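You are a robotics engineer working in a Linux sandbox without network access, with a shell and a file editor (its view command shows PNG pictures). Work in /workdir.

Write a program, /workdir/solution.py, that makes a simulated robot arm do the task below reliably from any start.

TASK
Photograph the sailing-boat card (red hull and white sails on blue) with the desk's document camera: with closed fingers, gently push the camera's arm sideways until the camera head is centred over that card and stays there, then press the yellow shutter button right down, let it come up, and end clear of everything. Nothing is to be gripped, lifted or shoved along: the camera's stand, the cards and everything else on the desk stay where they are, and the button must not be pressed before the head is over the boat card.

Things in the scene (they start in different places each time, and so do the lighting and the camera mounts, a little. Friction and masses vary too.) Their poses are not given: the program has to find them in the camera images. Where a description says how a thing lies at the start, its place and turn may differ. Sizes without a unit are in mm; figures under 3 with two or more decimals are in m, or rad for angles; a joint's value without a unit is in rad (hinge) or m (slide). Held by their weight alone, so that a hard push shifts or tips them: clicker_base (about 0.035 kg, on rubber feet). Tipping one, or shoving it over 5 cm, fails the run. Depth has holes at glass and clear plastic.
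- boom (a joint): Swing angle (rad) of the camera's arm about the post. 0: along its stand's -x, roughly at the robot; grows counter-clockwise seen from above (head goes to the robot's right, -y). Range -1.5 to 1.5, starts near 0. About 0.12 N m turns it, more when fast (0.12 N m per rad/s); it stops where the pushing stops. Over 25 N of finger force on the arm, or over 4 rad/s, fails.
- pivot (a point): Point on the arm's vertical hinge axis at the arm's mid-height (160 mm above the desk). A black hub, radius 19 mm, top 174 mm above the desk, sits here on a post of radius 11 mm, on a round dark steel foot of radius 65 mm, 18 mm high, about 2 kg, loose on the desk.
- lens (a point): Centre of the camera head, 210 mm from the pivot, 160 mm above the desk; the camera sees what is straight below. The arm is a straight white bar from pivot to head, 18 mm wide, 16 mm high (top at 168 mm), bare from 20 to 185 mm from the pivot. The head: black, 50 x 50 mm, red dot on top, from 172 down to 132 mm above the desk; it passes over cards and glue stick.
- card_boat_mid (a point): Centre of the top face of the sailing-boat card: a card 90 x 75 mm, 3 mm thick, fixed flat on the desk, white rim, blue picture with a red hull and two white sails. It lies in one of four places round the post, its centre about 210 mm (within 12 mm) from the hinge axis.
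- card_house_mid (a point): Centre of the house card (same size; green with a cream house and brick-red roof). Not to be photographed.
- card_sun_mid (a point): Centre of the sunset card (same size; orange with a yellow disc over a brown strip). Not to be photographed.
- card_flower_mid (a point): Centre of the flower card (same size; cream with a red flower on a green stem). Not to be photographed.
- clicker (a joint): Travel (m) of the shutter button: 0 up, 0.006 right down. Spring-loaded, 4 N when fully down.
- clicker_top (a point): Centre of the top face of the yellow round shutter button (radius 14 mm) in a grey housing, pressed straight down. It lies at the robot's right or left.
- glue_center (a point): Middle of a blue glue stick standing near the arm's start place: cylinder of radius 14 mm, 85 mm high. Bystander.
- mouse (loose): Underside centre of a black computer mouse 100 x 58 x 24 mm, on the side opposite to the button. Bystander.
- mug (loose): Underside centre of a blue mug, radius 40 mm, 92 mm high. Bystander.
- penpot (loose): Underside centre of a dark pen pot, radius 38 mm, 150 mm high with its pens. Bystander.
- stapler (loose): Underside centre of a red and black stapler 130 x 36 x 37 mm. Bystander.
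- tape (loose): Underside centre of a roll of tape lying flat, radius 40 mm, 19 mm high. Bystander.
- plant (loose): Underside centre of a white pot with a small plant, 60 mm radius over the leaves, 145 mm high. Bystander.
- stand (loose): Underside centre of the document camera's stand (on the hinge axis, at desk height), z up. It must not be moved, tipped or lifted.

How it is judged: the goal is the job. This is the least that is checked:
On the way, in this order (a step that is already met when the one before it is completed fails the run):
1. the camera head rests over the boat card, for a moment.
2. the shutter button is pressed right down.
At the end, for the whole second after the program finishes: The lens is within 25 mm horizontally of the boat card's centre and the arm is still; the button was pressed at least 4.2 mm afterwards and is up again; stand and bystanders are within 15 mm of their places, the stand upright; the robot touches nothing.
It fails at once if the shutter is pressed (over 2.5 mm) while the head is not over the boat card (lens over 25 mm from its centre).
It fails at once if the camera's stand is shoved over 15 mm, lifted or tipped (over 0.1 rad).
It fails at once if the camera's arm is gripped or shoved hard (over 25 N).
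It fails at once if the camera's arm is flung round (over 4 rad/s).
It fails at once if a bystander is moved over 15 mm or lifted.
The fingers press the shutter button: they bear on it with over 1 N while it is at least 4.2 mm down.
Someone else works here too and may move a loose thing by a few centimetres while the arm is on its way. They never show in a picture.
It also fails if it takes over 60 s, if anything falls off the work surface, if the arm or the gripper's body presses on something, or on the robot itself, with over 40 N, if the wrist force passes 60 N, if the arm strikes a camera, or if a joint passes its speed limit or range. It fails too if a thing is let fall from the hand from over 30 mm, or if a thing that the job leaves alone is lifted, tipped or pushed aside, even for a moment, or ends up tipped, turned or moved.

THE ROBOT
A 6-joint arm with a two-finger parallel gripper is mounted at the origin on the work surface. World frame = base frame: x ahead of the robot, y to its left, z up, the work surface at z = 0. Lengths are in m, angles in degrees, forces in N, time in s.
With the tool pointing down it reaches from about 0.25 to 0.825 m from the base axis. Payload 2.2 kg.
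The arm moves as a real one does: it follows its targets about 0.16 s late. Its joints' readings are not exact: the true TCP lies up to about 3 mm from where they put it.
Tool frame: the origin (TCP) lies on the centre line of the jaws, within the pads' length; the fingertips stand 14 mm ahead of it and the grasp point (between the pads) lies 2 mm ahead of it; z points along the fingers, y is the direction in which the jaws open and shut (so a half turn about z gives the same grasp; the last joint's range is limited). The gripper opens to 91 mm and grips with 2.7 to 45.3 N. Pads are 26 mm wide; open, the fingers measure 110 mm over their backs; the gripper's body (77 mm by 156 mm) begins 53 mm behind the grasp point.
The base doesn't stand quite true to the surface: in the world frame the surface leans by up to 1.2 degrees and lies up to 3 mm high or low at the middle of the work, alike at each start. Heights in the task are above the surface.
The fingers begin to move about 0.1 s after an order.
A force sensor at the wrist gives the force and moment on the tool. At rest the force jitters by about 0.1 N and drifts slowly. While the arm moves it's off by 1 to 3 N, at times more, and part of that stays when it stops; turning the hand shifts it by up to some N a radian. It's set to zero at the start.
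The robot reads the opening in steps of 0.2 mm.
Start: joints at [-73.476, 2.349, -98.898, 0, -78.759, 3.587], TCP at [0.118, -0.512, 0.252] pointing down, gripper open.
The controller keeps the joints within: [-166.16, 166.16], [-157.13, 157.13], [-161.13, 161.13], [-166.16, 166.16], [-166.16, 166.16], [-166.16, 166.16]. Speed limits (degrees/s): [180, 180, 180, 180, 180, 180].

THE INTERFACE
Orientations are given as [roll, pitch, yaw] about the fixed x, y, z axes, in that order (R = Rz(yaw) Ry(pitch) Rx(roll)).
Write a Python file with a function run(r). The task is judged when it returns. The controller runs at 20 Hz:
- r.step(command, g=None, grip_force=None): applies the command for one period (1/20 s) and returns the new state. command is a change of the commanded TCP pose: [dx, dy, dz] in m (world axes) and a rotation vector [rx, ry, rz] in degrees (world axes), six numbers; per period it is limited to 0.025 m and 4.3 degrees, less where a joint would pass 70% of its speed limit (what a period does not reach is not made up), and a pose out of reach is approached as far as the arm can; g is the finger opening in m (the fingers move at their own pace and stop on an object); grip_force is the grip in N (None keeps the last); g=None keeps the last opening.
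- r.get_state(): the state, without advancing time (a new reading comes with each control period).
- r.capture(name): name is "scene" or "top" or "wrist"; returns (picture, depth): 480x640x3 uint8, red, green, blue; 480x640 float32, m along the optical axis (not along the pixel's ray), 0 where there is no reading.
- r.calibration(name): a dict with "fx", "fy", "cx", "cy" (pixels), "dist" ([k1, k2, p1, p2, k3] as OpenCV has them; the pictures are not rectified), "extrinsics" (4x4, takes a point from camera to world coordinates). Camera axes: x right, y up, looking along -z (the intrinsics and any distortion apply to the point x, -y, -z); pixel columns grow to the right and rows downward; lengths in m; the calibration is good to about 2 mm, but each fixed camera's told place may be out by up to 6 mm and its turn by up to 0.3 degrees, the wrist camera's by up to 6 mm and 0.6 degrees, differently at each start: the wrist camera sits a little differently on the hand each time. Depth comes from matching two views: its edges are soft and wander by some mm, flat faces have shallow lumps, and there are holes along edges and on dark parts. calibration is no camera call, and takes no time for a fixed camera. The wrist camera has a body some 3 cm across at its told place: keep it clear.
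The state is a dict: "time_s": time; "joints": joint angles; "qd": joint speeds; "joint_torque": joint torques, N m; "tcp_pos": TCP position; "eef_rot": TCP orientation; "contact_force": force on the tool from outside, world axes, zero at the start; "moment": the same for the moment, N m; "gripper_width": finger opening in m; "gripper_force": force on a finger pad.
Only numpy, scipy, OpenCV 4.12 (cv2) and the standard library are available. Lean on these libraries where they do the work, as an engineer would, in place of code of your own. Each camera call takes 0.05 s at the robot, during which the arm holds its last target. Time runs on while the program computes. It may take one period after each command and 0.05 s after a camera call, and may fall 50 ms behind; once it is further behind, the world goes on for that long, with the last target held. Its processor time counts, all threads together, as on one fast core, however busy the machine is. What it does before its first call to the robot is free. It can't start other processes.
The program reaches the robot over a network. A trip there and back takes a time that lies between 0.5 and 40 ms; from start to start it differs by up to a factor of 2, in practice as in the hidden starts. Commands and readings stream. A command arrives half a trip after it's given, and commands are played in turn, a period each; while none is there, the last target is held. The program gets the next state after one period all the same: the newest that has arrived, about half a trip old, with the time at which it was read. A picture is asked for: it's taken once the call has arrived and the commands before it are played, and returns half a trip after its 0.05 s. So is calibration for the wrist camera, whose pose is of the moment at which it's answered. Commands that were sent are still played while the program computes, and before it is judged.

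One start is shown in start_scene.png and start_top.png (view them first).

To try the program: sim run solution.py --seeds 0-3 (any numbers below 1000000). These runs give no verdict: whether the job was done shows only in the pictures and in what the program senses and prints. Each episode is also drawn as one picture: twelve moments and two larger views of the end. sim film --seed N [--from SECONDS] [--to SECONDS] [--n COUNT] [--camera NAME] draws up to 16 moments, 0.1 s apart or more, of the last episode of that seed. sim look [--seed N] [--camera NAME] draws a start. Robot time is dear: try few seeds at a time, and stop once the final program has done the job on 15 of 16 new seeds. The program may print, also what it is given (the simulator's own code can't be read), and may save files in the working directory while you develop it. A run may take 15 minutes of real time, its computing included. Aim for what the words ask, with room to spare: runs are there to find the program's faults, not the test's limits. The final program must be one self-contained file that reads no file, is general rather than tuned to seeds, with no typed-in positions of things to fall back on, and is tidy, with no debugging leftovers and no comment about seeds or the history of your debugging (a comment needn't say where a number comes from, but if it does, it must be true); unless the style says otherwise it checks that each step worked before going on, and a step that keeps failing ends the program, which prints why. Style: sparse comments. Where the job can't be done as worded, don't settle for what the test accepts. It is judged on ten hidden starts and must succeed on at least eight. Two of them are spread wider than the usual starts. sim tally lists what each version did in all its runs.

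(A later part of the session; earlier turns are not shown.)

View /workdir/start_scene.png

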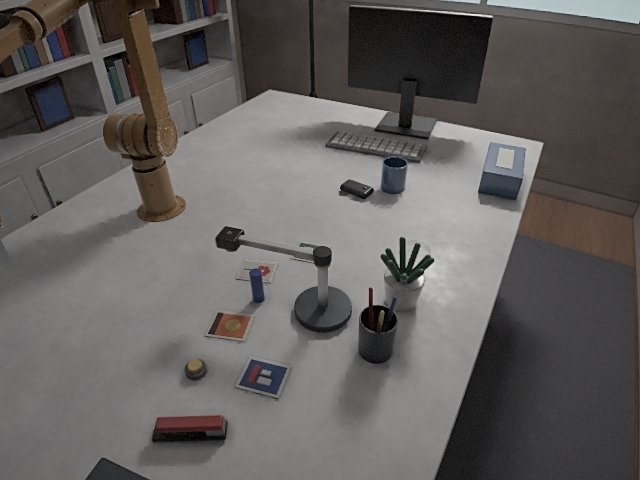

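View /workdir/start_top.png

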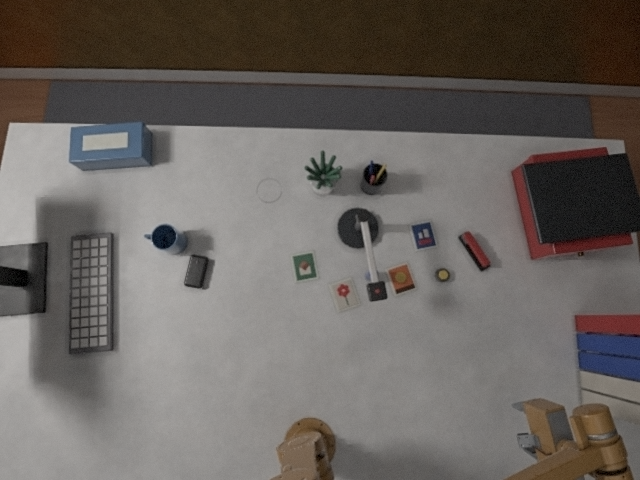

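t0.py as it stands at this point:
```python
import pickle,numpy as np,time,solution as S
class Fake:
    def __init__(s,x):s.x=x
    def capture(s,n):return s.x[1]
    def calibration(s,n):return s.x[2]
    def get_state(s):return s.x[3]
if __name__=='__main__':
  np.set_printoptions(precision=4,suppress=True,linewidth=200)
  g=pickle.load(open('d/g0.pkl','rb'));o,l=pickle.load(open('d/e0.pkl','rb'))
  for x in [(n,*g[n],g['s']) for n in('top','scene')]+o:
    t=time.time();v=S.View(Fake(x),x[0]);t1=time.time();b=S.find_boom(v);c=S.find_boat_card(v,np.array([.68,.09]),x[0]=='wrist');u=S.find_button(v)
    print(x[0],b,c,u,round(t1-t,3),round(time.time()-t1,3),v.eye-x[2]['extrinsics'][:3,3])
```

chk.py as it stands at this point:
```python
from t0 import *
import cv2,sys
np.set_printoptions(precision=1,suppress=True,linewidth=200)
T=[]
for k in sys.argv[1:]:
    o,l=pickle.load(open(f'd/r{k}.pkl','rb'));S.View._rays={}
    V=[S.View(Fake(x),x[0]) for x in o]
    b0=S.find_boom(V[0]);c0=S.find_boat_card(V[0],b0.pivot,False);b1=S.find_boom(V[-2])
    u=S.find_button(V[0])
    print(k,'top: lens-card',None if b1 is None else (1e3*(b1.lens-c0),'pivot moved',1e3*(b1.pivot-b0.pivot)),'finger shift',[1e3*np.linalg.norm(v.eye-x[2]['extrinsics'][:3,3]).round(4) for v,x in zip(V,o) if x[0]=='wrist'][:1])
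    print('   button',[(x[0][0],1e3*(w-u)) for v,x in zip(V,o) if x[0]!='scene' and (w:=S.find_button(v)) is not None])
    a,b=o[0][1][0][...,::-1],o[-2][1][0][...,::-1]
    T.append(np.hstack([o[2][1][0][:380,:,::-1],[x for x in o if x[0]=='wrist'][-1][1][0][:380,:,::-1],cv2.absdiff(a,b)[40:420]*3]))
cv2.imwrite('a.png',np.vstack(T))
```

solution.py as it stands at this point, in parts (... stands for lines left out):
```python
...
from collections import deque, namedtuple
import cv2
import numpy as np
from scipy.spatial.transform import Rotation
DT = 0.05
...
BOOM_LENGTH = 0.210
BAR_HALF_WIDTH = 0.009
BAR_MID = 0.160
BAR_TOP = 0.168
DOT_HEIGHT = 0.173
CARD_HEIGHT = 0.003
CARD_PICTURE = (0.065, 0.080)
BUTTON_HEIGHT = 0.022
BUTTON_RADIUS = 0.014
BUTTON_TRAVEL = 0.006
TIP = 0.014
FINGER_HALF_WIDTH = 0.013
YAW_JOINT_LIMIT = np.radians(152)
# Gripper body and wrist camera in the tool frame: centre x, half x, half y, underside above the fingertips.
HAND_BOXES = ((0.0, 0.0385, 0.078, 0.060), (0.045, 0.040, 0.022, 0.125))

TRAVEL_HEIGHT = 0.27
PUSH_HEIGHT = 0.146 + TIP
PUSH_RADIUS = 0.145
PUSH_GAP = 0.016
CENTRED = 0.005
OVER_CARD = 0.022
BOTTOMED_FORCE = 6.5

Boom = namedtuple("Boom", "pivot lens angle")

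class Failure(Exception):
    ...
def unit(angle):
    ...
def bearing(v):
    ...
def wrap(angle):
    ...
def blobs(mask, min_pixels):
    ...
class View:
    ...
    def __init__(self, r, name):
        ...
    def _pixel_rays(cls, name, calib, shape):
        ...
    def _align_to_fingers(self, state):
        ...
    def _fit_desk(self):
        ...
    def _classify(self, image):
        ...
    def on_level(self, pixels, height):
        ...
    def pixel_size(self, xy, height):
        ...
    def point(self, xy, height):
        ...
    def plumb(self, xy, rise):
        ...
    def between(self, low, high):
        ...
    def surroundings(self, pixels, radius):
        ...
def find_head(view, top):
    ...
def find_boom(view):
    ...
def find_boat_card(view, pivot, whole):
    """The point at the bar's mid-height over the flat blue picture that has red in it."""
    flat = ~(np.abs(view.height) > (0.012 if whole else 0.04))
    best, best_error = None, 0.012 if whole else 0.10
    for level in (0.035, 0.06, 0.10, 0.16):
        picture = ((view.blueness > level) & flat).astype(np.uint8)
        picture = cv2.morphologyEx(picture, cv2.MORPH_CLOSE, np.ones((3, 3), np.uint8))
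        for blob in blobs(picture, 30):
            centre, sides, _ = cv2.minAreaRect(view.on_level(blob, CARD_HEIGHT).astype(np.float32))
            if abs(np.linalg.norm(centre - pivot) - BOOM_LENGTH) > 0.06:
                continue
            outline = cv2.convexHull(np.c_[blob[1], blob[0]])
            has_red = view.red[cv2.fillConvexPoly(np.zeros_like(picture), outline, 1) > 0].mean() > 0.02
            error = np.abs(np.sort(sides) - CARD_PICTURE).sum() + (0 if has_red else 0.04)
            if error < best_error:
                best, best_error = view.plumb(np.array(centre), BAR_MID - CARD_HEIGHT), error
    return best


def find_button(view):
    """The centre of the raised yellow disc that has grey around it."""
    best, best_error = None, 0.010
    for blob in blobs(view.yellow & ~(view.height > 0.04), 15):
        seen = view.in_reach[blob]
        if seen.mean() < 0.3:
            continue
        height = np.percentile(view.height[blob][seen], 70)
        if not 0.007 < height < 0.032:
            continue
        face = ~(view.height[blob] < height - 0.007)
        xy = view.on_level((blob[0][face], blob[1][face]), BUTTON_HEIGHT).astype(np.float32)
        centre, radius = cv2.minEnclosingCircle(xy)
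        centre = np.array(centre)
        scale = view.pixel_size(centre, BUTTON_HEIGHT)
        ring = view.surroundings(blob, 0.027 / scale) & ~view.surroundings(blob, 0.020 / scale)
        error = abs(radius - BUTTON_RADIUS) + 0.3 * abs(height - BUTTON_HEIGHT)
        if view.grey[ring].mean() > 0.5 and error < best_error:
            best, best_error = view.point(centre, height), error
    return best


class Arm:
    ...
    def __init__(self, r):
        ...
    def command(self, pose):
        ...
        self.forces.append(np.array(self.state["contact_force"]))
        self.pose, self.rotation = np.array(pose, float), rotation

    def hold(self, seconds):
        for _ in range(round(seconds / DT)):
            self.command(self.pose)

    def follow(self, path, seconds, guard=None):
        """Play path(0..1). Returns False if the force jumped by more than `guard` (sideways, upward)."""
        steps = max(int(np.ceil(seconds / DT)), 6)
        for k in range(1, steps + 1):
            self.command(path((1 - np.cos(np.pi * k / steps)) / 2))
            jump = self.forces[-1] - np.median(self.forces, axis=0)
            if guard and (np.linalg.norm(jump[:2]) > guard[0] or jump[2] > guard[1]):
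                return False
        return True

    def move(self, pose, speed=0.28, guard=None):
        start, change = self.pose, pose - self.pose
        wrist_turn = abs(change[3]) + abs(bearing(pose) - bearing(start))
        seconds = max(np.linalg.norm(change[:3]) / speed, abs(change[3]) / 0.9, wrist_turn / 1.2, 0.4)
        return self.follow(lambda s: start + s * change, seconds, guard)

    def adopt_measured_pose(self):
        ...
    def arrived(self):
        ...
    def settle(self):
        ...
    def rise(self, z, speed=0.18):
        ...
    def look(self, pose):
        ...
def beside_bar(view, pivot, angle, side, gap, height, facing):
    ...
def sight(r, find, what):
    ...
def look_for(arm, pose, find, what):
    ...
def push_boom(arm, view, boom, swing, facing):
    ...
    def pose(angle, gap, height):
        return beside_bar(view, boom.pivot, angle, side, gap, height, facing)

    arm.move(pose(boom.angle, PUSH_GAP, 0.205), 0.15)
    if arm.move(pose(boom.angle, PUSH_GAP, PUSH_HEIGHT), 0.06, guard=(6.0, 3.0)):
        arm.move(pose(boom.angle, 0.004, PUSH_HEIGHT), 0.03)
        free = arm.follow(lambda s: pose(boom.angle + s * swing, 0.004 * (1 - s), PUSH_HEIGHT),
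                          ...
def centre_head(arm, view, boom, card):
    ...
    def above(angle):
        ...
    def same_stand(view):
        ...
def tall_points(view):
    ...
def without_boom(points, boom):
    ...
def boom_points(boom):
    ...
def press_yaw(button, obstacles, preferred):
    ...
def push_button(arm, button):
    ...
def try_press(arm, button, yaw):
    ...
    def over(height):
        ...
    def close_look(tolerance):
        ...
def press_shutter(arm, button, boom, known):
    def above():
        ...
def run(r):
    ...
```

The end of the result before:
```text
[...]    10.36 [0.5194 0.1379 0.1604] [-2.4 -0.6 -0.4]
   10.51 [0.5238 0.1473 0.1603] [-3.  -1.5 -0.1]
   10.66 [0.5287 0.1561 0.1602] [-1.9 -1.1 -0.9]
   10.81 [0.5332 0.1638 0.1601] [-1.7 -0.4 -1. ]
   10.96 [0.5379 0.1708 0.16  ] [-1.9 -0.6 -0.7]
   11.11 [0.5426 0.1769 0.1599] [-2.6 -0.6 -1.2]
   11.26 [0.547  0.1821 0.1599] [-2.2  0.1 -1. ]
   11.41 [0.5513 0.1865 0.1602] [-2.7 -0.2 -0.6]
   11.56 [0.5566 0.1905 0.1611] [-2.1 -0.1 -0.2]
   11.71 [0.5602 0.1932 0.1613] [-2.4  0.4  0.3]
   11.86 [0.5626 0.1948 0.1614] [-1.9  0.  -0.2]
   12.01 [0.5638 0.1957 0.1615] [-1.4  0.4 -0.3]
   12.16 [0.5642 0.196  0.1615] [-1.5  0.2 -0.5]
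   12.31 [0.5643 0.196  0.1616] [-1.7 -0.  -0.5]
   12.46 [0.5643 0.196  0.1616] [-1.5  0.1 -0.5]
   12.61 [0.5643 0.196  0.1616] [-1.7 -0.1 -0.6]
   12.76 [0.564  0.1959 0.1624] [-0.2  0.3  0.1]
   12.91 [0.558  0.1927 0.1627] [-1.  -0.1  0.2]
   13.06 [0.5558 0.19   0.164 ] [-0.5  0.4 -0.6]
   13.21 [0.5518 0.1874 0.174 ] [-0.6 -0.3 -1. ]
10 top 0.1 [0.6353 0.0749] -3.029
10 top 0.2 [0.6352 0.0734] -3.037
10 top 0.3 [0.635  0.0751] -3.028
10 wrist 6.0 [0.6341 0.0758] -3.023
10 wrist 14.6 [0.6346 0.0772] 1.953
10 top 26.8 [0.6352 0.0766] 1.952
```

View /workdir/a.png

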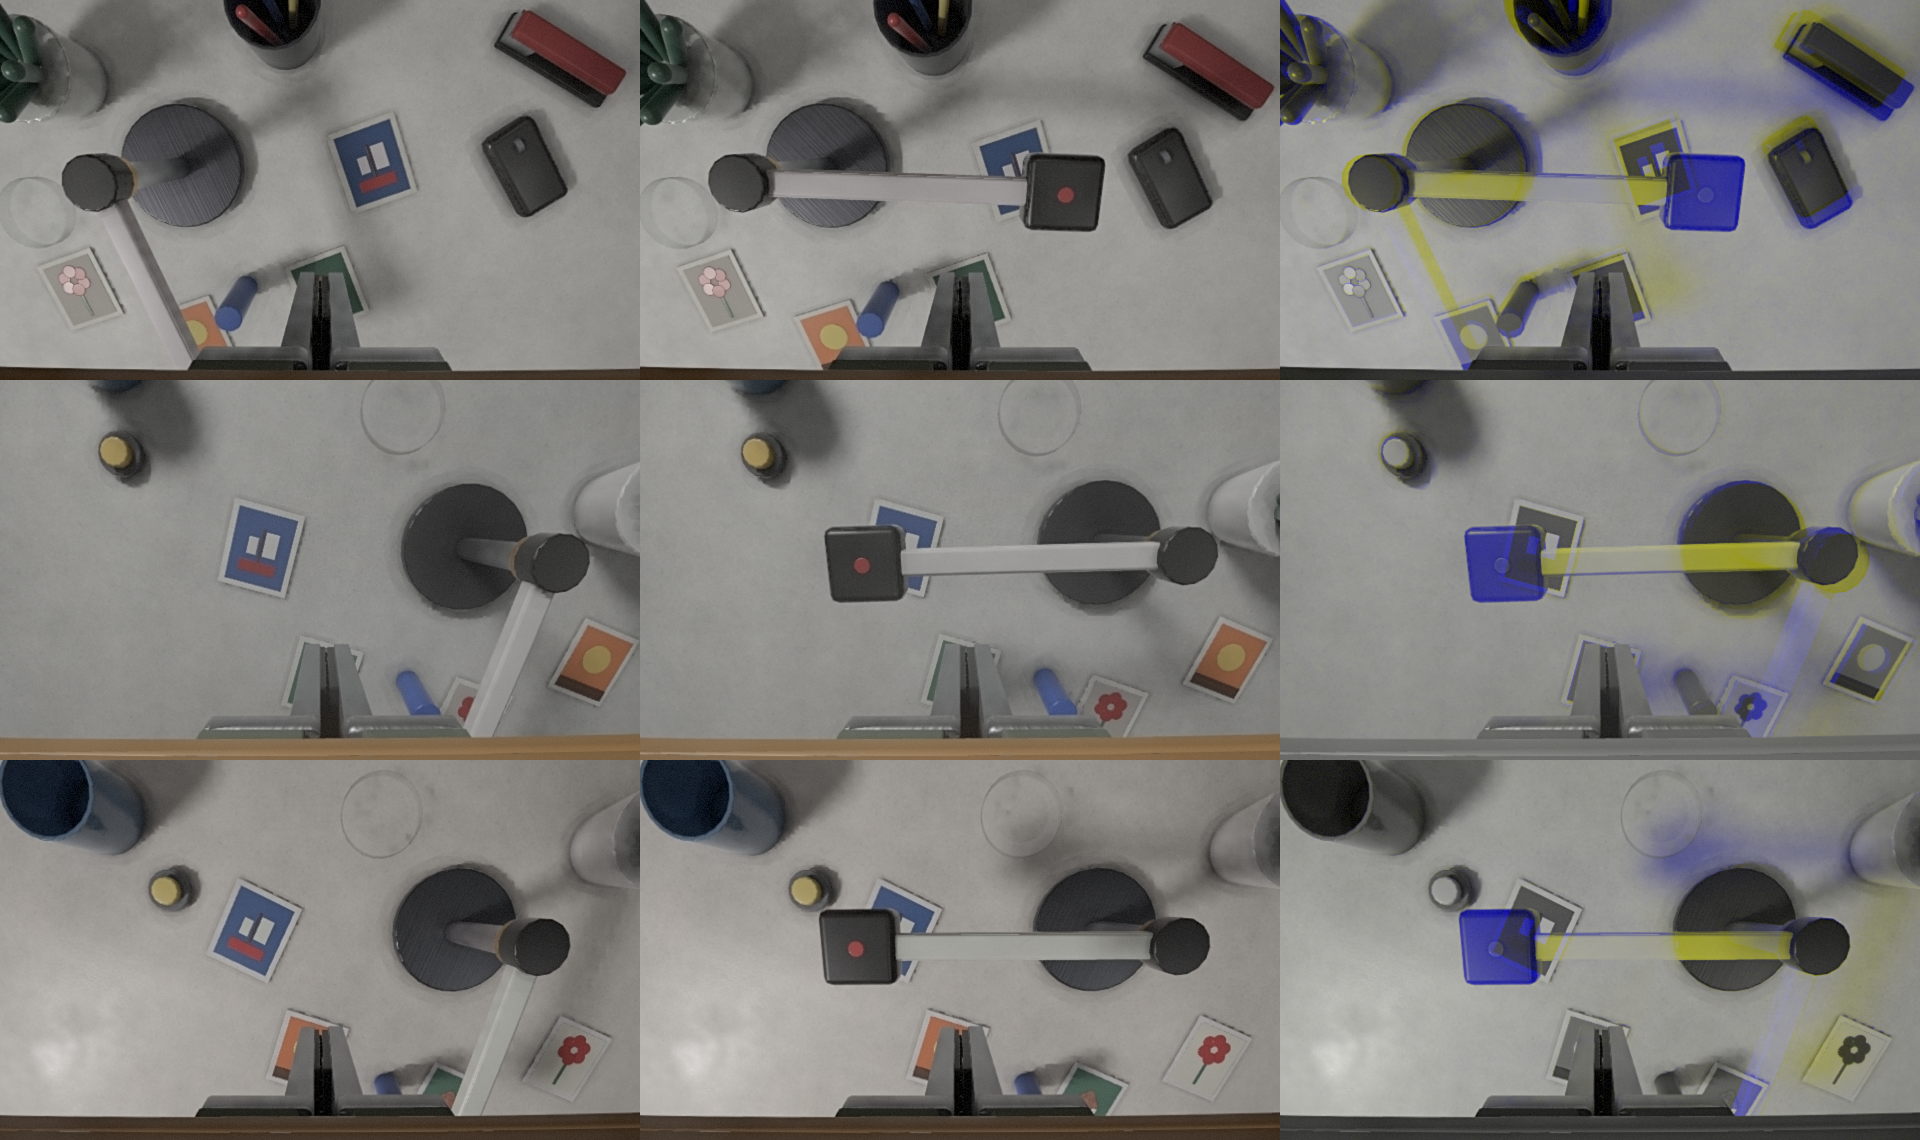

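```bash
cd /workdir; cat > t6.py <<'E'
from t0 import *
import cv2
from scipy.optimize import least_squares
np.set_printoptions(precision=1,suppress=True,linewidth=200)
def foot(v,x,c,R=.065,h=.018):
    k=x[2];K=np.array([[k['fx'],0,k['cx']],[0,k['fy'],k['cy']],[0,0,1]]);g=x[1][0].mean(2).astype('f4')
    a=np.radians(np.arange(0,360,3));r=np.arange(R-.012,R+.012,.00025)
    for it in range(2):
        xy=(c+r[None,:,None]*S.unit(a).T[:,None]).reshape(-1,2)
        P=np.c_[xy,xy@v.plane[:2]+v.plane[2]+h];q=(P-v.eye)@k['extrinsics'][:3,:3]*[1,-1,-1]
        uv=cv2.projectPoints(q,np.zeros(3),np.zeros(3),K,k['dist'])[0].reshape(len(a),len(r),2).astype('f4')
        d=np.gradient(cv2.GaussianBlur(cv2.remap(g,uv,None,cv2.INTER_CUBIC),(15,1),3),axis=1)
        p=c+r[d.argmax(1)][:,None]*S.unit(a).T
        c=least_squares(lambda z:np.linalg.norm(p-z[:2],axis=1)-z[2],np.r_[c,R],loss='cauchy',f_scale=.0005).x[:2]
    return c
T=[]
for k in range(2,12):
    o,l=pickle.load(open(f'd/r{k}.pkl','rb'));S.View._rays={}
    V=[S.View(Fake(x),x[0]) for x in o];b=S.find_boom(V[0]);c=V[0].plumb(b.pivot,-.142)
    f0=foot(V[0],o[0],c)
    V[-2].plane=V[0].plane
    W=[(v,x) for v,x in zip(V,o) if x[0]=='wrist'][:3]
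    print(k,'top end',1e3*(foot(V[-2],o[-2],c)-f0),'wrist',[(round(x[3]['time_s'],1),1e3*(foot(v,x,c)-f0)) for v,x in W])
    if k in(9,11):
        u,w=(343,210) if k==9 else (301,216)
        T.append(np.hstack([cv2.resize(x[1][0][w-35:w+35,u-35:u+35,::-1],None,fx=8,fy=8,interpolation=cv2.INTER_CUBIC) for x in (o[0],o[-2])]))
cv2.imwrite('a.png',np.vstack(T))
E
python3 t6.py
```

View /workdir/a.png

```text
2 top end [-0.2 -1. ] wrist [(3.2, array([7.4, 1.8])), (5.3, array([5.2, 4.2])), (13.8, array([7.1, 1.5]))]
3 top end [0.2 0.2] wrist [(2.5, array([-4.1, -5.8])), (4.3, array([-6.9, -5.5])), (12.5, array([-4.2, -5.6]))]
4 top end [-0.3  0.1] wrist [(2.8, array([-3.6,  0.8])), (4.1, array([-3.7,  2.4])), (11.1, array([-3.5,  0.6]))]
5 top end [-0.2 -0.1] wrist [(4.2, array([0. , 0.8])), (5.2, array([-0.1, -0.4])), (11.6, array([-0.1,  0.9]))]
6 top end [-0.3 -0.8] wrist [(3.6, array([-0.3, -4.3])), (5.6, array([-0.2, -7.2])), (13.8, array([-0.5, -4.2]))]
7 top end [ 0.1 -0.2] wrist [(4.0, array([-8.7, -4.9])), (5.2, array([-7.8, -3.7])), (8.0, array([-8.5, -4.5]))]
8 top end [0.1 0.8] wrist [(3.6, array([ 3.2, -0.4])), (4.6, array([3.3, 0.3])), (6.5, array([ 3. , -1.6]))]
9 top end [ 2.7 -3.6] wrist [(2.9, array([ 9.4, -4.7])), (5.0, array([ 7.8, -2.4])), (13.4, array([12. , -7.9]))]
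10 top end [0.2 0. ] wrist [(3.9, array([-2.3,  5.2])), (6.0, array([-4.1,  0.6])), (14.6, array([-2.5,  5.5]))]
11 top end [2.4 3.3] wrist [(3.9, array([ 3.3, -2.5])), (6.0, array([ 0.1, -4. ])), (14.6, array([5.3, 0.5]))]
```

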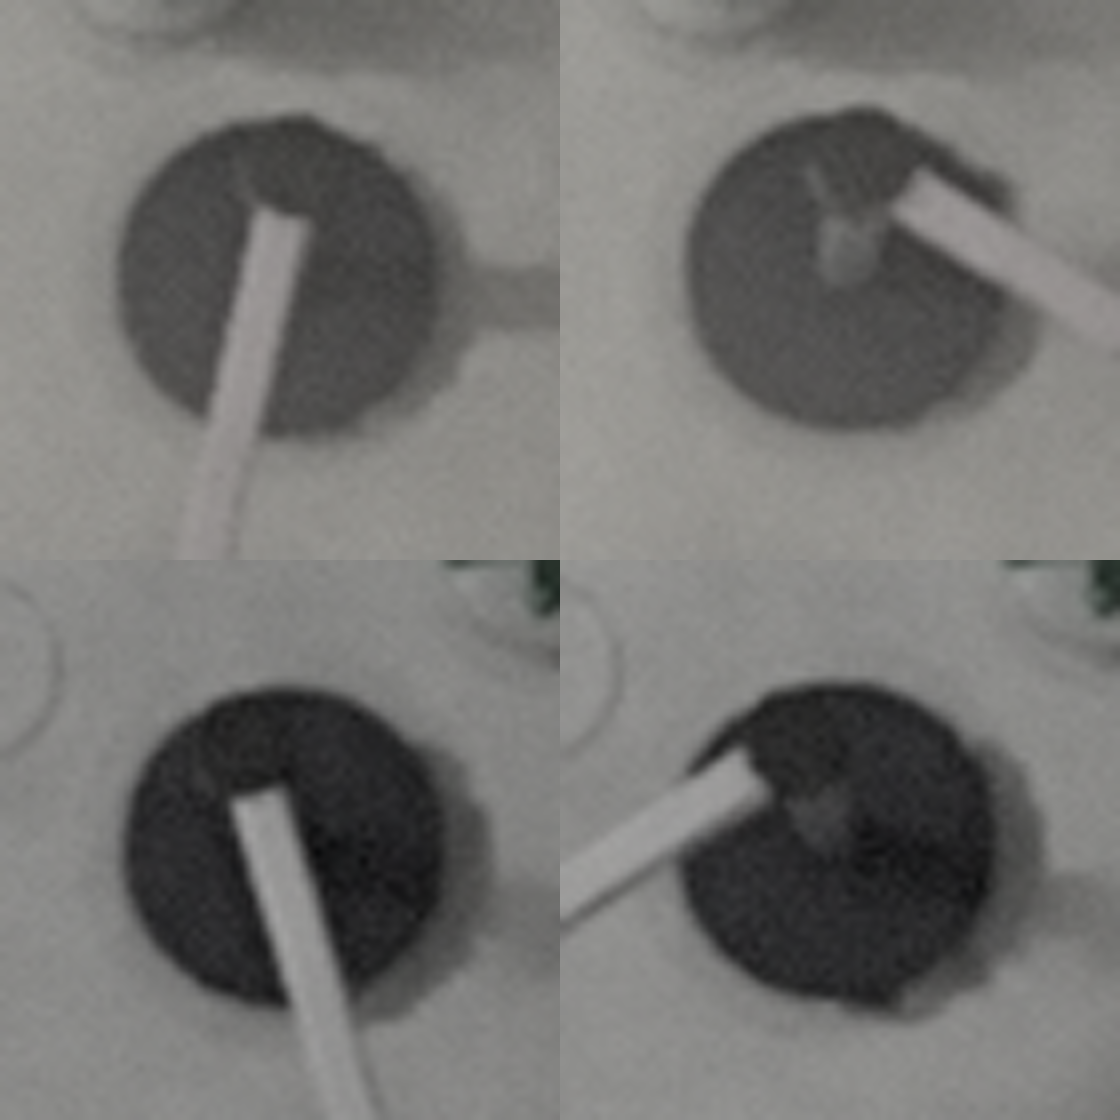

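```bash
cd /workdir; cat > t7.py <<'E'
from t0 import *
import cv2
exec(open('t6.py').read().split('T=[]')[0].split('import least_squares')[1].join(['from scipy.optimize import least_squares','']))
def ortho(v,x,c,h):
    g=(np.arange(300)-149.5)*.0005
    X,Y=np.meshgrid(-g,-g,indexing='ij');xy=np.stack([X+c[0],Y+c[1]],-1).reshape(-1,2)
    P=np.c_[xy,xy@v.plane[:2]+v.plane[2]+h];k=x[2];q=(P-v.eye)@k['extrinsics'][:3,:3]*[1,-1,-1]
    K=np.array([[k['fx'],0,k['cx']],[0,k['fy'],k['cy']],[0,0,1]])
    uv=cv2.projectPoints(q,np.zeros(3),np.zeros(3),K,k['dist'])[0].reshape(300,300,2).astype('f4')
    m=cv2.remap(x[1][0].mean(2).astype('f4'),uv,None,cv2.INTER_CUBIC);return np.clip(128+14*(m-cv2.GaussianBlur(m,(0,0),5)),0,255).astype('u1')
T=[]
for k in map(int,sys.argv[1:]):
    o,l=pickle.load(open(f'd/r{k}.pkl','rb'));S.View._rays={}
    V=[S.View(Fake(x),x[0]) for x in o];b=S.find_boom(V[0]);c=V[0].plumb(b.pivot,-.142)
    W=[(v,x) for v,x in zip(V,o) if x[0]=='wrist']
    T.append(np.vstack([ortho(*W[i],foot(*W[i],c),.018) for i in (0,2)]))
cv2.imwrite('a.png',cv2.resize(np.hstack(T),None,fx=1.5,fy=1.5))
E
sed -i '2a import sys' t7.py; python3 t7.py 9 11 10 3
```

View /workdir/a.png

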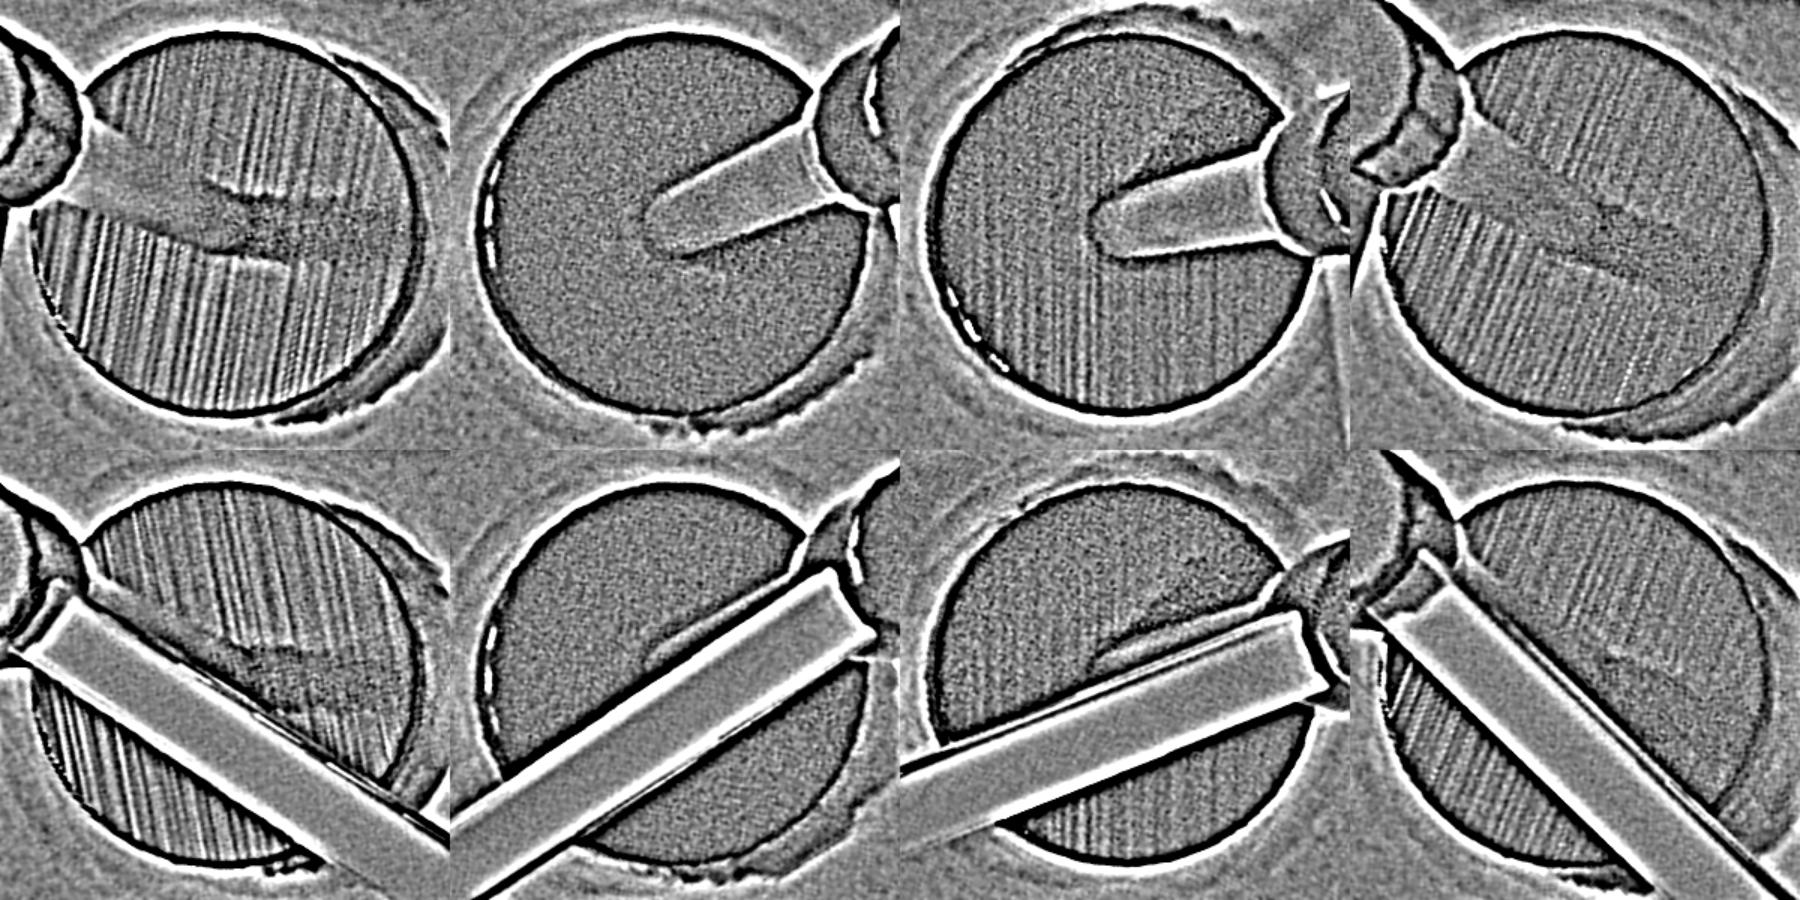

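```bash
cd /workdir; python3 - <<'E'
s=open('solution.py').read()
def between(a,b,new):
    global s
    i=s.index(a);j=s.index(b,i);s=s[:i]+new+s[j:]
def rep(a,b):
    global s
    assert a in s,a
    s=s.replace(a,b)
rep("PUSH_RADIUS = 0.145\n","PUSH_RADIUS = 0.158\nSWING_RATE = 0.10  # rad/s; the hinge's drag grows with speed and would twist the stand on the desk\n")
between("    def follow","            jump =",'''    def follow(self, path, seconds, ramp, guard=None):
        """Play path(0..1). Returns False if the force jumped by more than `guard` (sideways, upward)."""
        t = (np.arange(np.ceil(seconds / DT)) + 0.5) * DT
        speed = np.sin(np.pi / 2 * np.minimum(np.minimum(t, t[::-1]) / ramp, 1))
        for s in np.cumsum(speed) / speed.sum():
            self.command(path(s))
''')
rep("start + s * change, seconds, guard)","start + s * change, seconds, seconds / 2, guard)")
between("        free = arm.follow","        if free:",'''        time_left = max(36 - arm.state["time_s"], 3)
        seconds = 0.8 + min(abs(swing) / SWING_RATE, time_left)
        free = arm.follow(lambda s: pose(boom.angle + s * swing, 0.004 * (1 - s), PUSH_HEIGHT),
                          seconds, ramp=0.5, guard=(5.0, 5.0))
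''')
open('solution.py','w').write(s)
E
cat solution.py wrap.txt > dev.py; sim run dev.py --seeds 91,71; sed -i 's/range(2,12)/map(int,sys.argv[1:])/; 2a import sys' t6.py; sed -i '/^cv2.imwrite/d' t6.py; python3 t6.py 12 13; python3 t7.py 12 13
```

View /workdir/a.png

```text
seed 91: ran (37.38 s, 0.05 s of it while the program computed)
  peaks (forces smoothed over 0.04 s; joint_speed as a share of its limit): {'wrist_N': 8.55, 'joint_speed': 0.55}
  printed:
    lens 256.2 mm from the card's centre, -273.4 mm along the arc
    lens 4.5 mm from the card's centre, +0.6 mm along the arc
    yaw 38 clear 23 btn [0.5506 0.435  0.0129]
    yaw 38 clear 21 btn [0.5547 0.4324 0.0195]
    pressed 5.8 mm past first touch with 8.0 N
    the boat card is photographed
    rec 13
seed 71: ran (37.07 s, 0.16 s of it while the program computed)
  peaks (forces smoothed over 0.04 s; joint_speed as a share of its limit): {'wrist_N': 8.47, 'joint_speed': 0.54}
  printed:
    lens 243.0 mm from the card's centre, +263.8 mm along the arc
    lens 6.6 mm from the card's centre, -0.3 mm along the arc
    yaw -30 clear 40 btn [0.4539 0.4579 0.0207]
    yaw -30 clear 40 btn [0.4616 0.4555 0.0154]
    pressed 6.1 mm past first touch with 8.8 N
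    the boat card is photographed
    rec 12
seed 71 drawn, picture: /workdir/pics/film_14_71.png
seed 91 drawn, picture: /workdir/pics/film_14_91.png
2 run
12 top end [ 0.1 -0.3] wrist [(2.9, array([ 9.4, -4.7])), (5.0, array([ 7.8, -2.4])), (22.6, array([ 9.3, -4.8]))]
13 top end [-0.  -0.1] wrist [(3.9, array([ 3.2, -2.4])), (6.0, array([ 0., -4.])), (24.1, array([ 3.1, -2.6]))]
```

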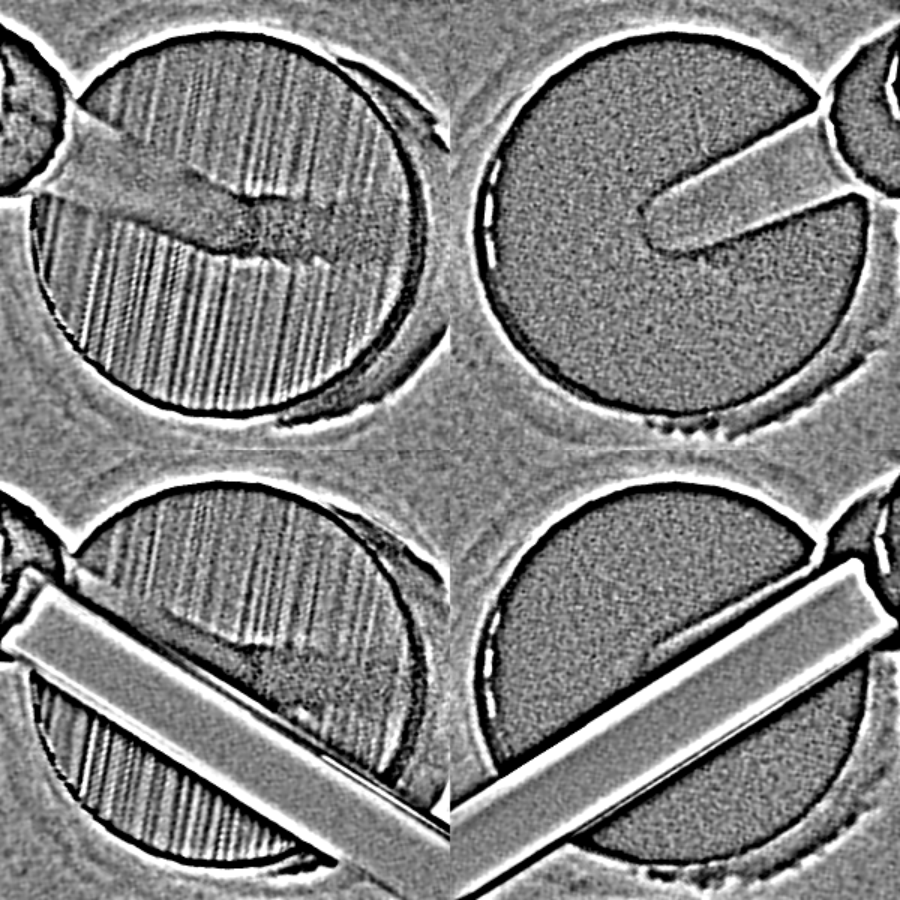

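```bash
cd /workdir; python3 - <<'E'
import pickle,numpy as np
np.set_printoptions(suppress=True)
for k in (12,13):
  o,l=pickle.load(open(f'd/r{k}.pkl','rb'))
  L=[(a,s) for a,s in l if s['tcp_pos'][2]<.042];p0=L[0][1]['tcp_pos']
  for i,(a,s) in enumerate(L):
    if i%5==0 or i>len(L)-20: print('%.2f dz%.2f'%(s['time_s'],a[2]*1e3),np.round((s['tcp_pos']-p0)*1e3,1),np.round(s['contact_force'],1))
E
python3 chk.py 12 13
```

```text
29.35 dz-0.50 [0. 0. 0.] [0.5 0.6 0.2]
29.60 dz-0.50 [-0.4 -0.4 -3. ] [0.2 1.  0.2]
29.85 dz-0.50 [-0.3 -0.3 -5.4] [0.3 1.  0. ]
30.10 dz-0.50 [-0.3 -0.3 -7.8] [0.4 0.9 0.3]
30.35 dz-0.15 [ -0.3  -0.3 -10. ] [-0.2  0.4  1.4]
30.60 dz-0.15 [ -0.2  -0.  -11.1] [-0.   0.2  1.8]
30.85 dz-0.15 [ -0.2   0.  -12.1] [0.3 1.  2.1]
31.10 dz-0.15 [ -0.2   0.  -12.8] [0.7 1.  2.7]
31.35 dz-0.15 [ -0.2   0.  -13.5] [0.4 0.9 3.1]
31.60 dz-0.15 [ -0.3  -0.1 -14.5] [1.4 2.1 3.1]
31.85 dz-0.15 [ -0.3  -0.1 -15.1] [1.8 2.1 3.6]
32.10 dz-0.15 [ -0.2  -0.  -15.7] [1.2 1.9 5. ]
32.35 dz0.00 [ -0.2  -0.  -15.8] [0.8 1.3 8.2]
32.40 dz0.00 [ -0.2  -0.  -15.8] [0.1 0.7 8.7]
32.45 dz0.00 [ -0.2  -0.  -15.8] [0.3 0.7 8.8]
32.50 dz0.00 [ -0.2  -0.  -15.8] [0.3 0.6 8.7]
32.55 dz0.00 [ -0.2  -0.  -15.8] [0.4 0.6 8.7]
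32.60 dz0.42 [ -0.2  -0.  -15.8] [0.3 0.7 8.7]
32.65 dz1.23 [ -0.2  -0.  -15.8] [0.3 0.7 8.7]
32.70 dz1.91 [ -0.2  -0.  -15.8] [0.3 0.7 8.8]
32.75 dz2.41 [ -0.2  -0.  -15.8] [0.2 0.8 8.6]
32.80 dz2.67 [ -0.2  -0.  -15.8] [0.3 0.7 8.7]
32.85 dz2.71 [ -0.2  -0.  -15.8] [0.3 0.7 7.9]
32.90 dz2.67 [ -0.3  -0.1 -15.4] [1.8 2.2 3.4]
32.95 dz2.41 [ -0.9  -0.8 -14.1] [1.3 2.3 2.3]
33.00 dz1.91 [ -1.6  -1.5 -11.9] [0.8 2.1 2. ]
33.05 dz1.23 [-2.1 -2.  -9.4] [0.2 1.6 0.1]
33.10 dz0.42 [-2.5 -2.5 -6.9] [ 0.5  1.1 -0.2]
33.15 dz1.79 [-2.6 -2.6 -4.7] [0.1 1.3 0.3]
33.20 dz5.11 [-2.8 -2.8 -3. ] [0.3 1.  0.5]
33.25 dz7.66 [-3.1 -3.1 -1.2] [1.  0.4 0. ]
29.85 dz-0.50 [0. 0. 0.] [-0.4  0.  -0.3]
30.10 dz-0.50 [ 0.1  0.1 -2.4] [-0.9 -0.2  0. ]
30.35 dz-0.50 [ 0.1  0.1 -4.9] [-0.9 -0.2  0.2]
30.60 dz-0.50 [ 0.2 -0.1 -7.4] [-0.6 -0.1  0.1]
30.85 dz-0.50 [ 0.2 -0.1 -9.8] [-0.7  0.2  0.5]
31.10 dz-0.15 [  0.3  -0.1 -11.7] [-1.6 -0.6  2.2]
31.35 dz-0.15 [  0.3  -0.1 -12.7] [-1.8 -1.   2.5]
31.60 dz-0.15 [  0.3  -0.1 -13.5] [-1.7 -1.1  2.9]
31.85 dz-0.15 [  0.3  -0.1 -14.3] [-1.8 -1.1  3.3]
32.10 dz-0.15 [  0.3  -0.1 -15. ] [-2.1 -1.3  3.4]
32.35 dz-0.15 [  0.3  -0.1 -15.8] [-2.1 -1.5  3.9]
32.60 dz-0.15 [  0.3  -0.1 -16. ] [-2.1 -1.8  6.9]
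32.65 dz0.00 [  0.3  -0.1 -16. ] [-2.3 -1.7  7.4]
32.70 dz0.00 [  0.3  -0.1 -16. ] [-2.4 -1.7  8. ]
32.75 dz0.00 [  0.3  -0.1 -16. ] [-3.2 -2.4  8.6]
32.80 dz0.00 [  0.3  -0.1 -16. ] [-2.7 -2.1  8.3]
32.85 dz0.00 [  0.3  -0.1 -16. ] [-2.8 -2.   8.2]
32.90 dz0.00 [  0.3  -0.1 -16. ] [-2.6 -1.9  8.2]
32.95 dz0.49 [  0.3  -0.1 -16. ] [-2.7 -2.   8.2]
33.00 dz1.42 [  0.3  -0.1 -16. ] [-2.7 -1.9  8.2]
33.05 dz2.21 [  0.3  -0.1 -16. ] [-2.7 -2.   8.2]
33.10 dz2.79 [  0.3  -0.1 -16. ] [-2.7 -1.9  8.2]
33.15 dz3.09 [  0.3  -0.1 -16. ] [-2.8 -1.8  8.1]
33.20 dz3.09 [  0.3  -0.1 -16. ] [-2.6 -1.7  7.9]
33.25 dz2.79 [  0.3  -0.1 -15.6] [-0.8  0.3  2.9]
33.30 dz2.21 [ -0.   -0.3 -14.1] [-0.4  1.6  2.8]
33.35 dz1.42 [ -0.9  -1.  -11.7] [-0.9  0.9  1.4]
33.40 dz0.49 [-1.5 -1.6 -9.1] [-1.6 -0.6  0. ]
33.45 dz1.85 [-1.9 -1.9 -6.6] [-1.3 -0.5  0.6]
33.50 dz5.31 [-2.1 -2.1 -4.5] [-1.1 -0.6  0.3]
33.55 dz8.06 [-2.5 -2.4 -2.6] [-1.4 -0.3  0.3]
12 top: lens-card (array([1.8, 1.3]), 'pivot moved', array([ 3.8, 11.7])) finger shift [np.float64(3.1)]
   button [('t', array([0., 0., 0.])), ('t', array([-0.3,  0.2, -2.3])), ('t', array([ 0.6,  0.3, -0.8])), ('w', array([ 304.4, -697.7,    7.9])), ('t', array([ 0. ,  0. , -0.9])), ('w', array([ 8.3, -2.1, -6.2])), ('w', array([ 9.1, -1.2, -5.1])), ('w', array([ 7.9, -2.5, -5. ])), ('t', array([-1.1, -1.2, -2. ]))]
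13 top: lens-card (array([ 3.2, -2.9]), 'pivot moved', array([-5.1,  1.6])) finger shift [np.float64(3.3)]
   button [('t', array([0., 0., 0.])), ('t', array([ 1.6, -0.1,  2.1])), ('t', array([ 0.9, -0.7,  2.8])), ('w', array([ 4.3, -6.4, 11. ])), ('w', array([ 5. , -5.8, 10.9])), ('w', array([ 5.1, -3.3,  9.4])), ('w', array([ 6.8, -4.4,  9.7])), ('w', array([ 5.5, -5.7,  9.9])), ('t', array([-0.7, -2.1,  1.7]))]
```

```bash
cd /workdir; python3 - <<'E'
s=open('solution.py').read()
def rep(a,b):
    global s
    assert a in s,a
    s=s.replace(a,b)
rep('''        if view.grey[ring].mean() > 0.5 and error < best_error:''','''        filled = len(xy) * scale ** 2 / (np.pi * radius ** 2 + 1e-9)
        housing = (view.grey[ring] & (view.height[ring] < 0.022)).mean()
        if filled > 0.5 and housing > 0.4 and error < best_error:''')
rep("raised yellow disc that has grey around it","raised yellow disc that has something low and grey around it")
rep("best, best_error = None, 0.010","best, best_error = None, 0.012")
open('solution.py','w').write(s)
open('dbg.py','w').write(s.replace("        if filled > 0.5 and","        LOG.append((round(height*1e3),round(radius*1e3,1),round(error*1e3,1),round(filled,2),round(housing,2)))\n        if filled > 0.5 and")+"\nLOG=[]\n")
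E
cat > t8.py <<'E'
from t0 import *
import dbg as S
for k in range(2,14):
    o,l=pickle.load(open(f'd/r{k}.pkl','rb'));S.View._rays={}
    out=[]
    for x in o:
        S.LOG.clear();u=S.find_button(S.View(Fake(x),x[0]))
        if S.LOG: out.append(x[0][0]+('+' if u is not None else '-')+' '.join(str(tuple(map(float,t))).replace(' ','') for t in S.LOG))
    print(k,'  '.join(out))
E
python3 t8.py
```

```text
2 t+(17.0,18.0,5.3,0.87,1.0)  t+(20.0,17.0,3.6,0.89,1.0)  w+(22.0,18.7,4.7,0.93,0.58)  w+(21.0,17.7,3.9,0.92,0.56)  w+(22.0,14.7,0.9,0.92,1.0)  t+(18.0,15.4,2.7,0.66,0.45)  s-(17.0,19.2,6.7,0.42,0.99)
3 t+(19.0,14.9,1.9,1.05,0.96) (7.0,16.5,6.8,1.01,0.0)  t+(18.0,15.1,2.2,0.94,0.98)  t+(18.0,14.6,1.6,1.02,0.99)  w+(23.0,14.1,0.4,0.92,1.0)  w+(23.0,14.1,0.4,0.86,0.78)  w+(23.0,14.4,0.7,0.88,0.78)  t+(19.0,16.3,3.1,0.93,0.98) (8.0,16.7,7.0,0.96,0.0)  s-(15.0,17.0,5.0,0.43,1.0) (21.0,21.0,7.5,0.29,0.06)
4 t+(21.0,16.6,2.9,0.93,0.98)  t+(20.0,16.7,3.4,0.92,0.98)  t+(20.0,16.8,3.6,0.91,0.98)  w+(23.0,14.7,0.9,0.92,1.0)  w+(23.0,14.5,0.7,0.86,0.79)  w+(23.0,14.1,0.3,0.83,0.78)  t+(21.0,16.2,2.6,0.97,1.0)  s+(23.0,15.4,1.8,0.81,1.0)
5 t+(19.0,15.5,2.5,0.93,0.99)  t+(21.0,15.7,2.0,0.96,1.0)  t+(21.0,15.0,1.2,0.97,1.0)  w+(22.0,14.9,1.0,0.93,1.0)  w+(23.0,14.5,0.7,0.89,0.8)  w+(23.0,14.6,0.8,0.9,0.8)  t+(20.0,15.0,1.7,1.06,0.99)  s+(23.0,15.9,2.2,0.68,0.99)
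6 t+(23.0,14.9,1.1,0.9,1.0)  t+(22.0,15.2,1.2,0.99,1.0)  w+(22.0,16.0,2.1,1.12,1.0)  w+(22.0,16.3,2.4,1.12,1.0)  t+(24.0,15.9,2.5,0.88,1.0)  w+(22.0,14.6,0.7,0.95,1.0)  w+(23.0,14.5,0.7,0.91,0.8)  w+(23.0,14.6,0.9,0.9,0.79)  t+(20.0,14.4,0.8,1.02,1.0)  s-(25.0,18.4,5.3,0.31,0.53)
7 t+(18.0,15.7,2.9,0.96,1.0)  t+(18.0,16.2,3.3,0.85,1.0)  t+(19.0,14.9,1.9,0.94,1.0)  w+(22.0,14.5,0.5,0.88,1.0)  w+(23.0,14.7,0.9,0.85,0.79)  w+(23.0,14.7,0.9,0.86,0.79)  t+(23.0,15.5,1.7,0.84,0.63)  s+(22.0,16.1,2.1,0.72,0.98)
8 t+(19.0,16.5,3.4,0.92,0.95)  t+(18.0,16.3,3.4,1.04,0.96)  t+(20.0,14.6,1.1,1.03,0.96)  t+(18.0,16.6,3.7,0.99,0.96)  w+(22.0,14.8,0.9,0.9,0.99)  w+(23.0,14.7,0.9,0.83,0.81)  w+(22.0,14.8,0.9,0.91,1.0)  w+(23.0,14.4,0.6,0.9,0.83)  w+(23.0,14.5,0.7,0.9,0.81)  t+(17.0,17.1,4.6,0.93,0.97)  s+(20.0,16.1,2.8,0.81,0.99)
9 t+(24.0,12.8,1.8,1.04,1.0)  t+(22.0,12.9,1.2,1.14,1.0)  t+(23.0,13.2,1.2,1.01,0.99)  t+(24.0,13.2,1.4,1.03,1.0)  w+(23.0,15.1,1.2,0.95,1.0)  w+(23.0,14.7,1.0,0.88,0.76)  w+(23.0,14.6,0.9,0.86,0.76)  t+(18.0,12.3,2.7,1.17,0.99)  s-(18.0,17.8,5.1,0.4,0.98)
10 t+(19.0,15.0,1.9,0.98,1.0)  t+(21.0,15.4,1.7,0.96,1.0)  t+(18.0,15.4,2.7,1.02,1.0)  w+(22.0,15.1,1.2,1.13,0.99) (19.0,8.0,6.8,0.11,0.29)  w+(22.0,15.0,1.1,1.13,0.99)  w+(22.0,14.6,0.7,0.92,0.99)  w+(23.0,14.4,0.6,0.86,0.76)  w+(23.0,14.5,0.7,0.8,0.76)  t+(21.0,15.6,1.8,0.95,1.0)  s-(20.0,16.4,3.0,0.37,0.66)
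11 t+(8.0,17.3,7.6,0.96,0.0) (18.0,16.7,3.8,0.9,0.95)  t+(9.0,17.7,7.6,0.96,0.0) (20.0,15.7,2.3,0.95,0.96)  t+(8.0,17.3,7.5,0.97,0.0) (20.0,16.5,3.0,0.95,0.95)  w+(22.0,15.7,1.7,1.29,0.94)  w+(22.0,15.3,1.5,1.37,0.96)  w+(23.0,14.4,0.5,0.93,1.0)  w+(23.0,14.4,0.6,0.87,0.75)  w+(23.0,14.4,0.6,0.81,0.75)  t+(9.0,17.5,7.3,0.96,0.0) (18.0,16.6,3.8,0.96,0.98)  s-(19.0,17.2,4.2,0.36,0.7)
12 t+(24.0,12.8,1.8,1.04,1.0)  t+(22.0,12.9,1.2,1.14,1.0)  t+(23.0,13.2,1.2,1.01,0.99)  w-(31.0,9.0,7.7,0.17,0.5)  t+(23.0,12.7,1.6,1.03,1.0)  w+(23.0,14.7,0.9,0.91,0.99)  w+(23.0,14.9,1.2,0.84,0.75)  w+(23.0,14.5,0.8,0.86,0.75)  t+(22.0,12.2,1.8,1.06,0.99)  s-(19.0,17.2,4.0,0.39,1.0) (8.0,30.7,20.8,0.35,0.06)
13 t+(8.0,17.3,7.6,0.96,0.0) (18.0,16.7,3.8,0.9,0.95)  t+(20.0,16.1,2.5,1.02,0.96)  t+(8.0,17.2,7.3,0.95,0.0) (21.0,16.7,3.0,0.96,0.95)  w+(22.0,15.5,1.6,1.3,0.94)  w+(22.0,15.6,1.7,1.27,0.96)  t-(9.0,17.7,7.5,0.99,0.0)  w+(22.0,14.6,0.6,0.94,0.99)  w+(23.0,14.5,0.6,0.89,0.75)  w+(23.0,14.3,0.6,0.8,0.75)  t+(20.0,16.4,3.0,1.03,1.0)  s-(17.0,17.8,5.2,0.33,0.81)
```

```bash
cd /workdir; sed -i 's/filled > 0.5 and/filled > 0.3 and/' solution.py; python3 -m pyflakes solution.py 2>/dev/null; md5sum solution.py; sim run solution.py --seeds 5000-5007
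```

```text
63e237a61d0c7bfb6599f3ff6fd8e09b  solution.py
seed 5000: ran (28.2 s, 0.12 s of it while the program computed)
  peaks (forces smoothed over 0.04 s; joint_speed as a share of its limit): {'wrist_N': 9.37, 'joint_speed': 0.45}
  printed:
    lens 88.8 mm from the card's centre, -88.6 mm along the arc
    lens 3.4 mm from the card's centre, +1.1 mm along the arc
    pressed 6.0 mm past first touch with 8.9 N
    the boat card is photographed
seed 5001: ran (29.76 s, 0.12 s of it while the program computed)
  peaks (forces smoothed over 0.04 s; joint_speed as a share of its limit): {'wrist_N': 8.99, 'joint_speed': 0.52}
  printed:
    lens 123.2 mm from the card's centre, -122.6 mm along the arc
    lens 7.8 mm from the card's centre, +1.2 mm along the arc
    pressed 6.0 mm past first touch with 8.3 N
    the boat card is photographed
seed 5002: ran (28.69 s, 0.11 s of it while the program computed)
  peaks (forces smoothed over 0.04 s; joint_speed as a share of its limit): {'wrist_N': 8.5, 'joint_speed': 0.49}
  printed:
    lens 118.7 mm from the card's centre, +118.5 mm along the arc
    lens 6.2 mm from the card's centre, -1.1 mm along the arc
    pressed 6.0 mm past first touch with 8.6 N
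    the boat card is photographed
seed 5003: ran (35.97 s, 0.12 s of it while the program computed)
  peaks (forces smoothed over 0.04 s; joint_speed as a share of its limit): {'wrist_N': 9.44, 'joint_speed': 0.55}
  printed:
    lens 241.3 mm from the card's centre, +253.8 mm along the arc
    lens 5.9 mm from the card's centre, +0.2 mm along the arc
    pressed 6.0 mm past first touch with 9.1 N
    the boat card is photographed
seed 5004: ran (27.32 s, 0.1 s of it while the program computed)
  peaks (forces smoothed over 0.04 s; joint_speed as a share of its limit): {'wrist_N': 9.15, 'joint_speed': 0.44}
  printed:
    lens 72.3 mm from the card's centre, -71.5 mm along the arc
    lens 6.1 mm from the card's centre, +0.9 mm along the arc
    pressed 5.9 mm past first touch with 8.5 N
    the boat card is photographed
seed 5005: ran (27.92 s, 0.05 s of it while the program computed)
  peaks (forces smoothed over 0.04 s; joint_speed as a share of its limit): {'wrist_N': 10.48, 'joint_speed': 0.49}
  printed:
    lens 89.7 mm from the card's centre, +91.8 mm along the arc
    lens 7.7 mm from the card's centre, -2.1 mm along the arc
    pressed 6.3 mm past first touch with 10.4 N
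    the boat card is photographed
seed 5006: ran (27.82 s, 0.11 s of it while the program computed)
  peaks (forces smoothed over 0.04 s; joint_speed as a share of its limit): {'wrist_N': 9.32, 'joint_speed': 0.49}
  printed:
    lens 100.0 mm from the card's centre, +101.5 mm along the arc
    lens 1.7 mm from the card's centre, -0.2 mm along the arc
    pressed 5.8 mm past first touch with 8.9 N
    the boat card is photographed
seed 5007: ran (37.55 s, 0.1 s of it while the program computed)
  peaks (forces smoothed over 0.04 s; joint_speed as a share of its limit): {'wrist_N': 9.17, 'joint_speed': 0.55}
  printed:
    lens 254.8 mm from the card's centre, -276.7 mm along the arc
    lens 4.2 mm from the card's centre, +0.3 mm along the arc
    pressed 6.3 mm past first touch with 8.8 N
    the boat card is photographed
seed 5000 drawn, picture: /workdir/pics/film_22_5000.png
seed 5001 drawn, picture: /workdir/pics/film_22_5001.png
seed 5002 drawn, picture: /workdir/pics/film_22_5002.png
seed 5003 drawn, picture: /workdir/pics/film_22_5003.png
seed 5004 drawn, picture: /workdir/pics/film_22_5004.png
seed 5005 drawn, picture: /workdir/pics/film_22_5005.png
seed 5006 drawn, picture: /workdir/pics/film_22_5006.png
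seed 5007 drawn, picture: /workdir/pics/film_22_5007.png
8 run
```

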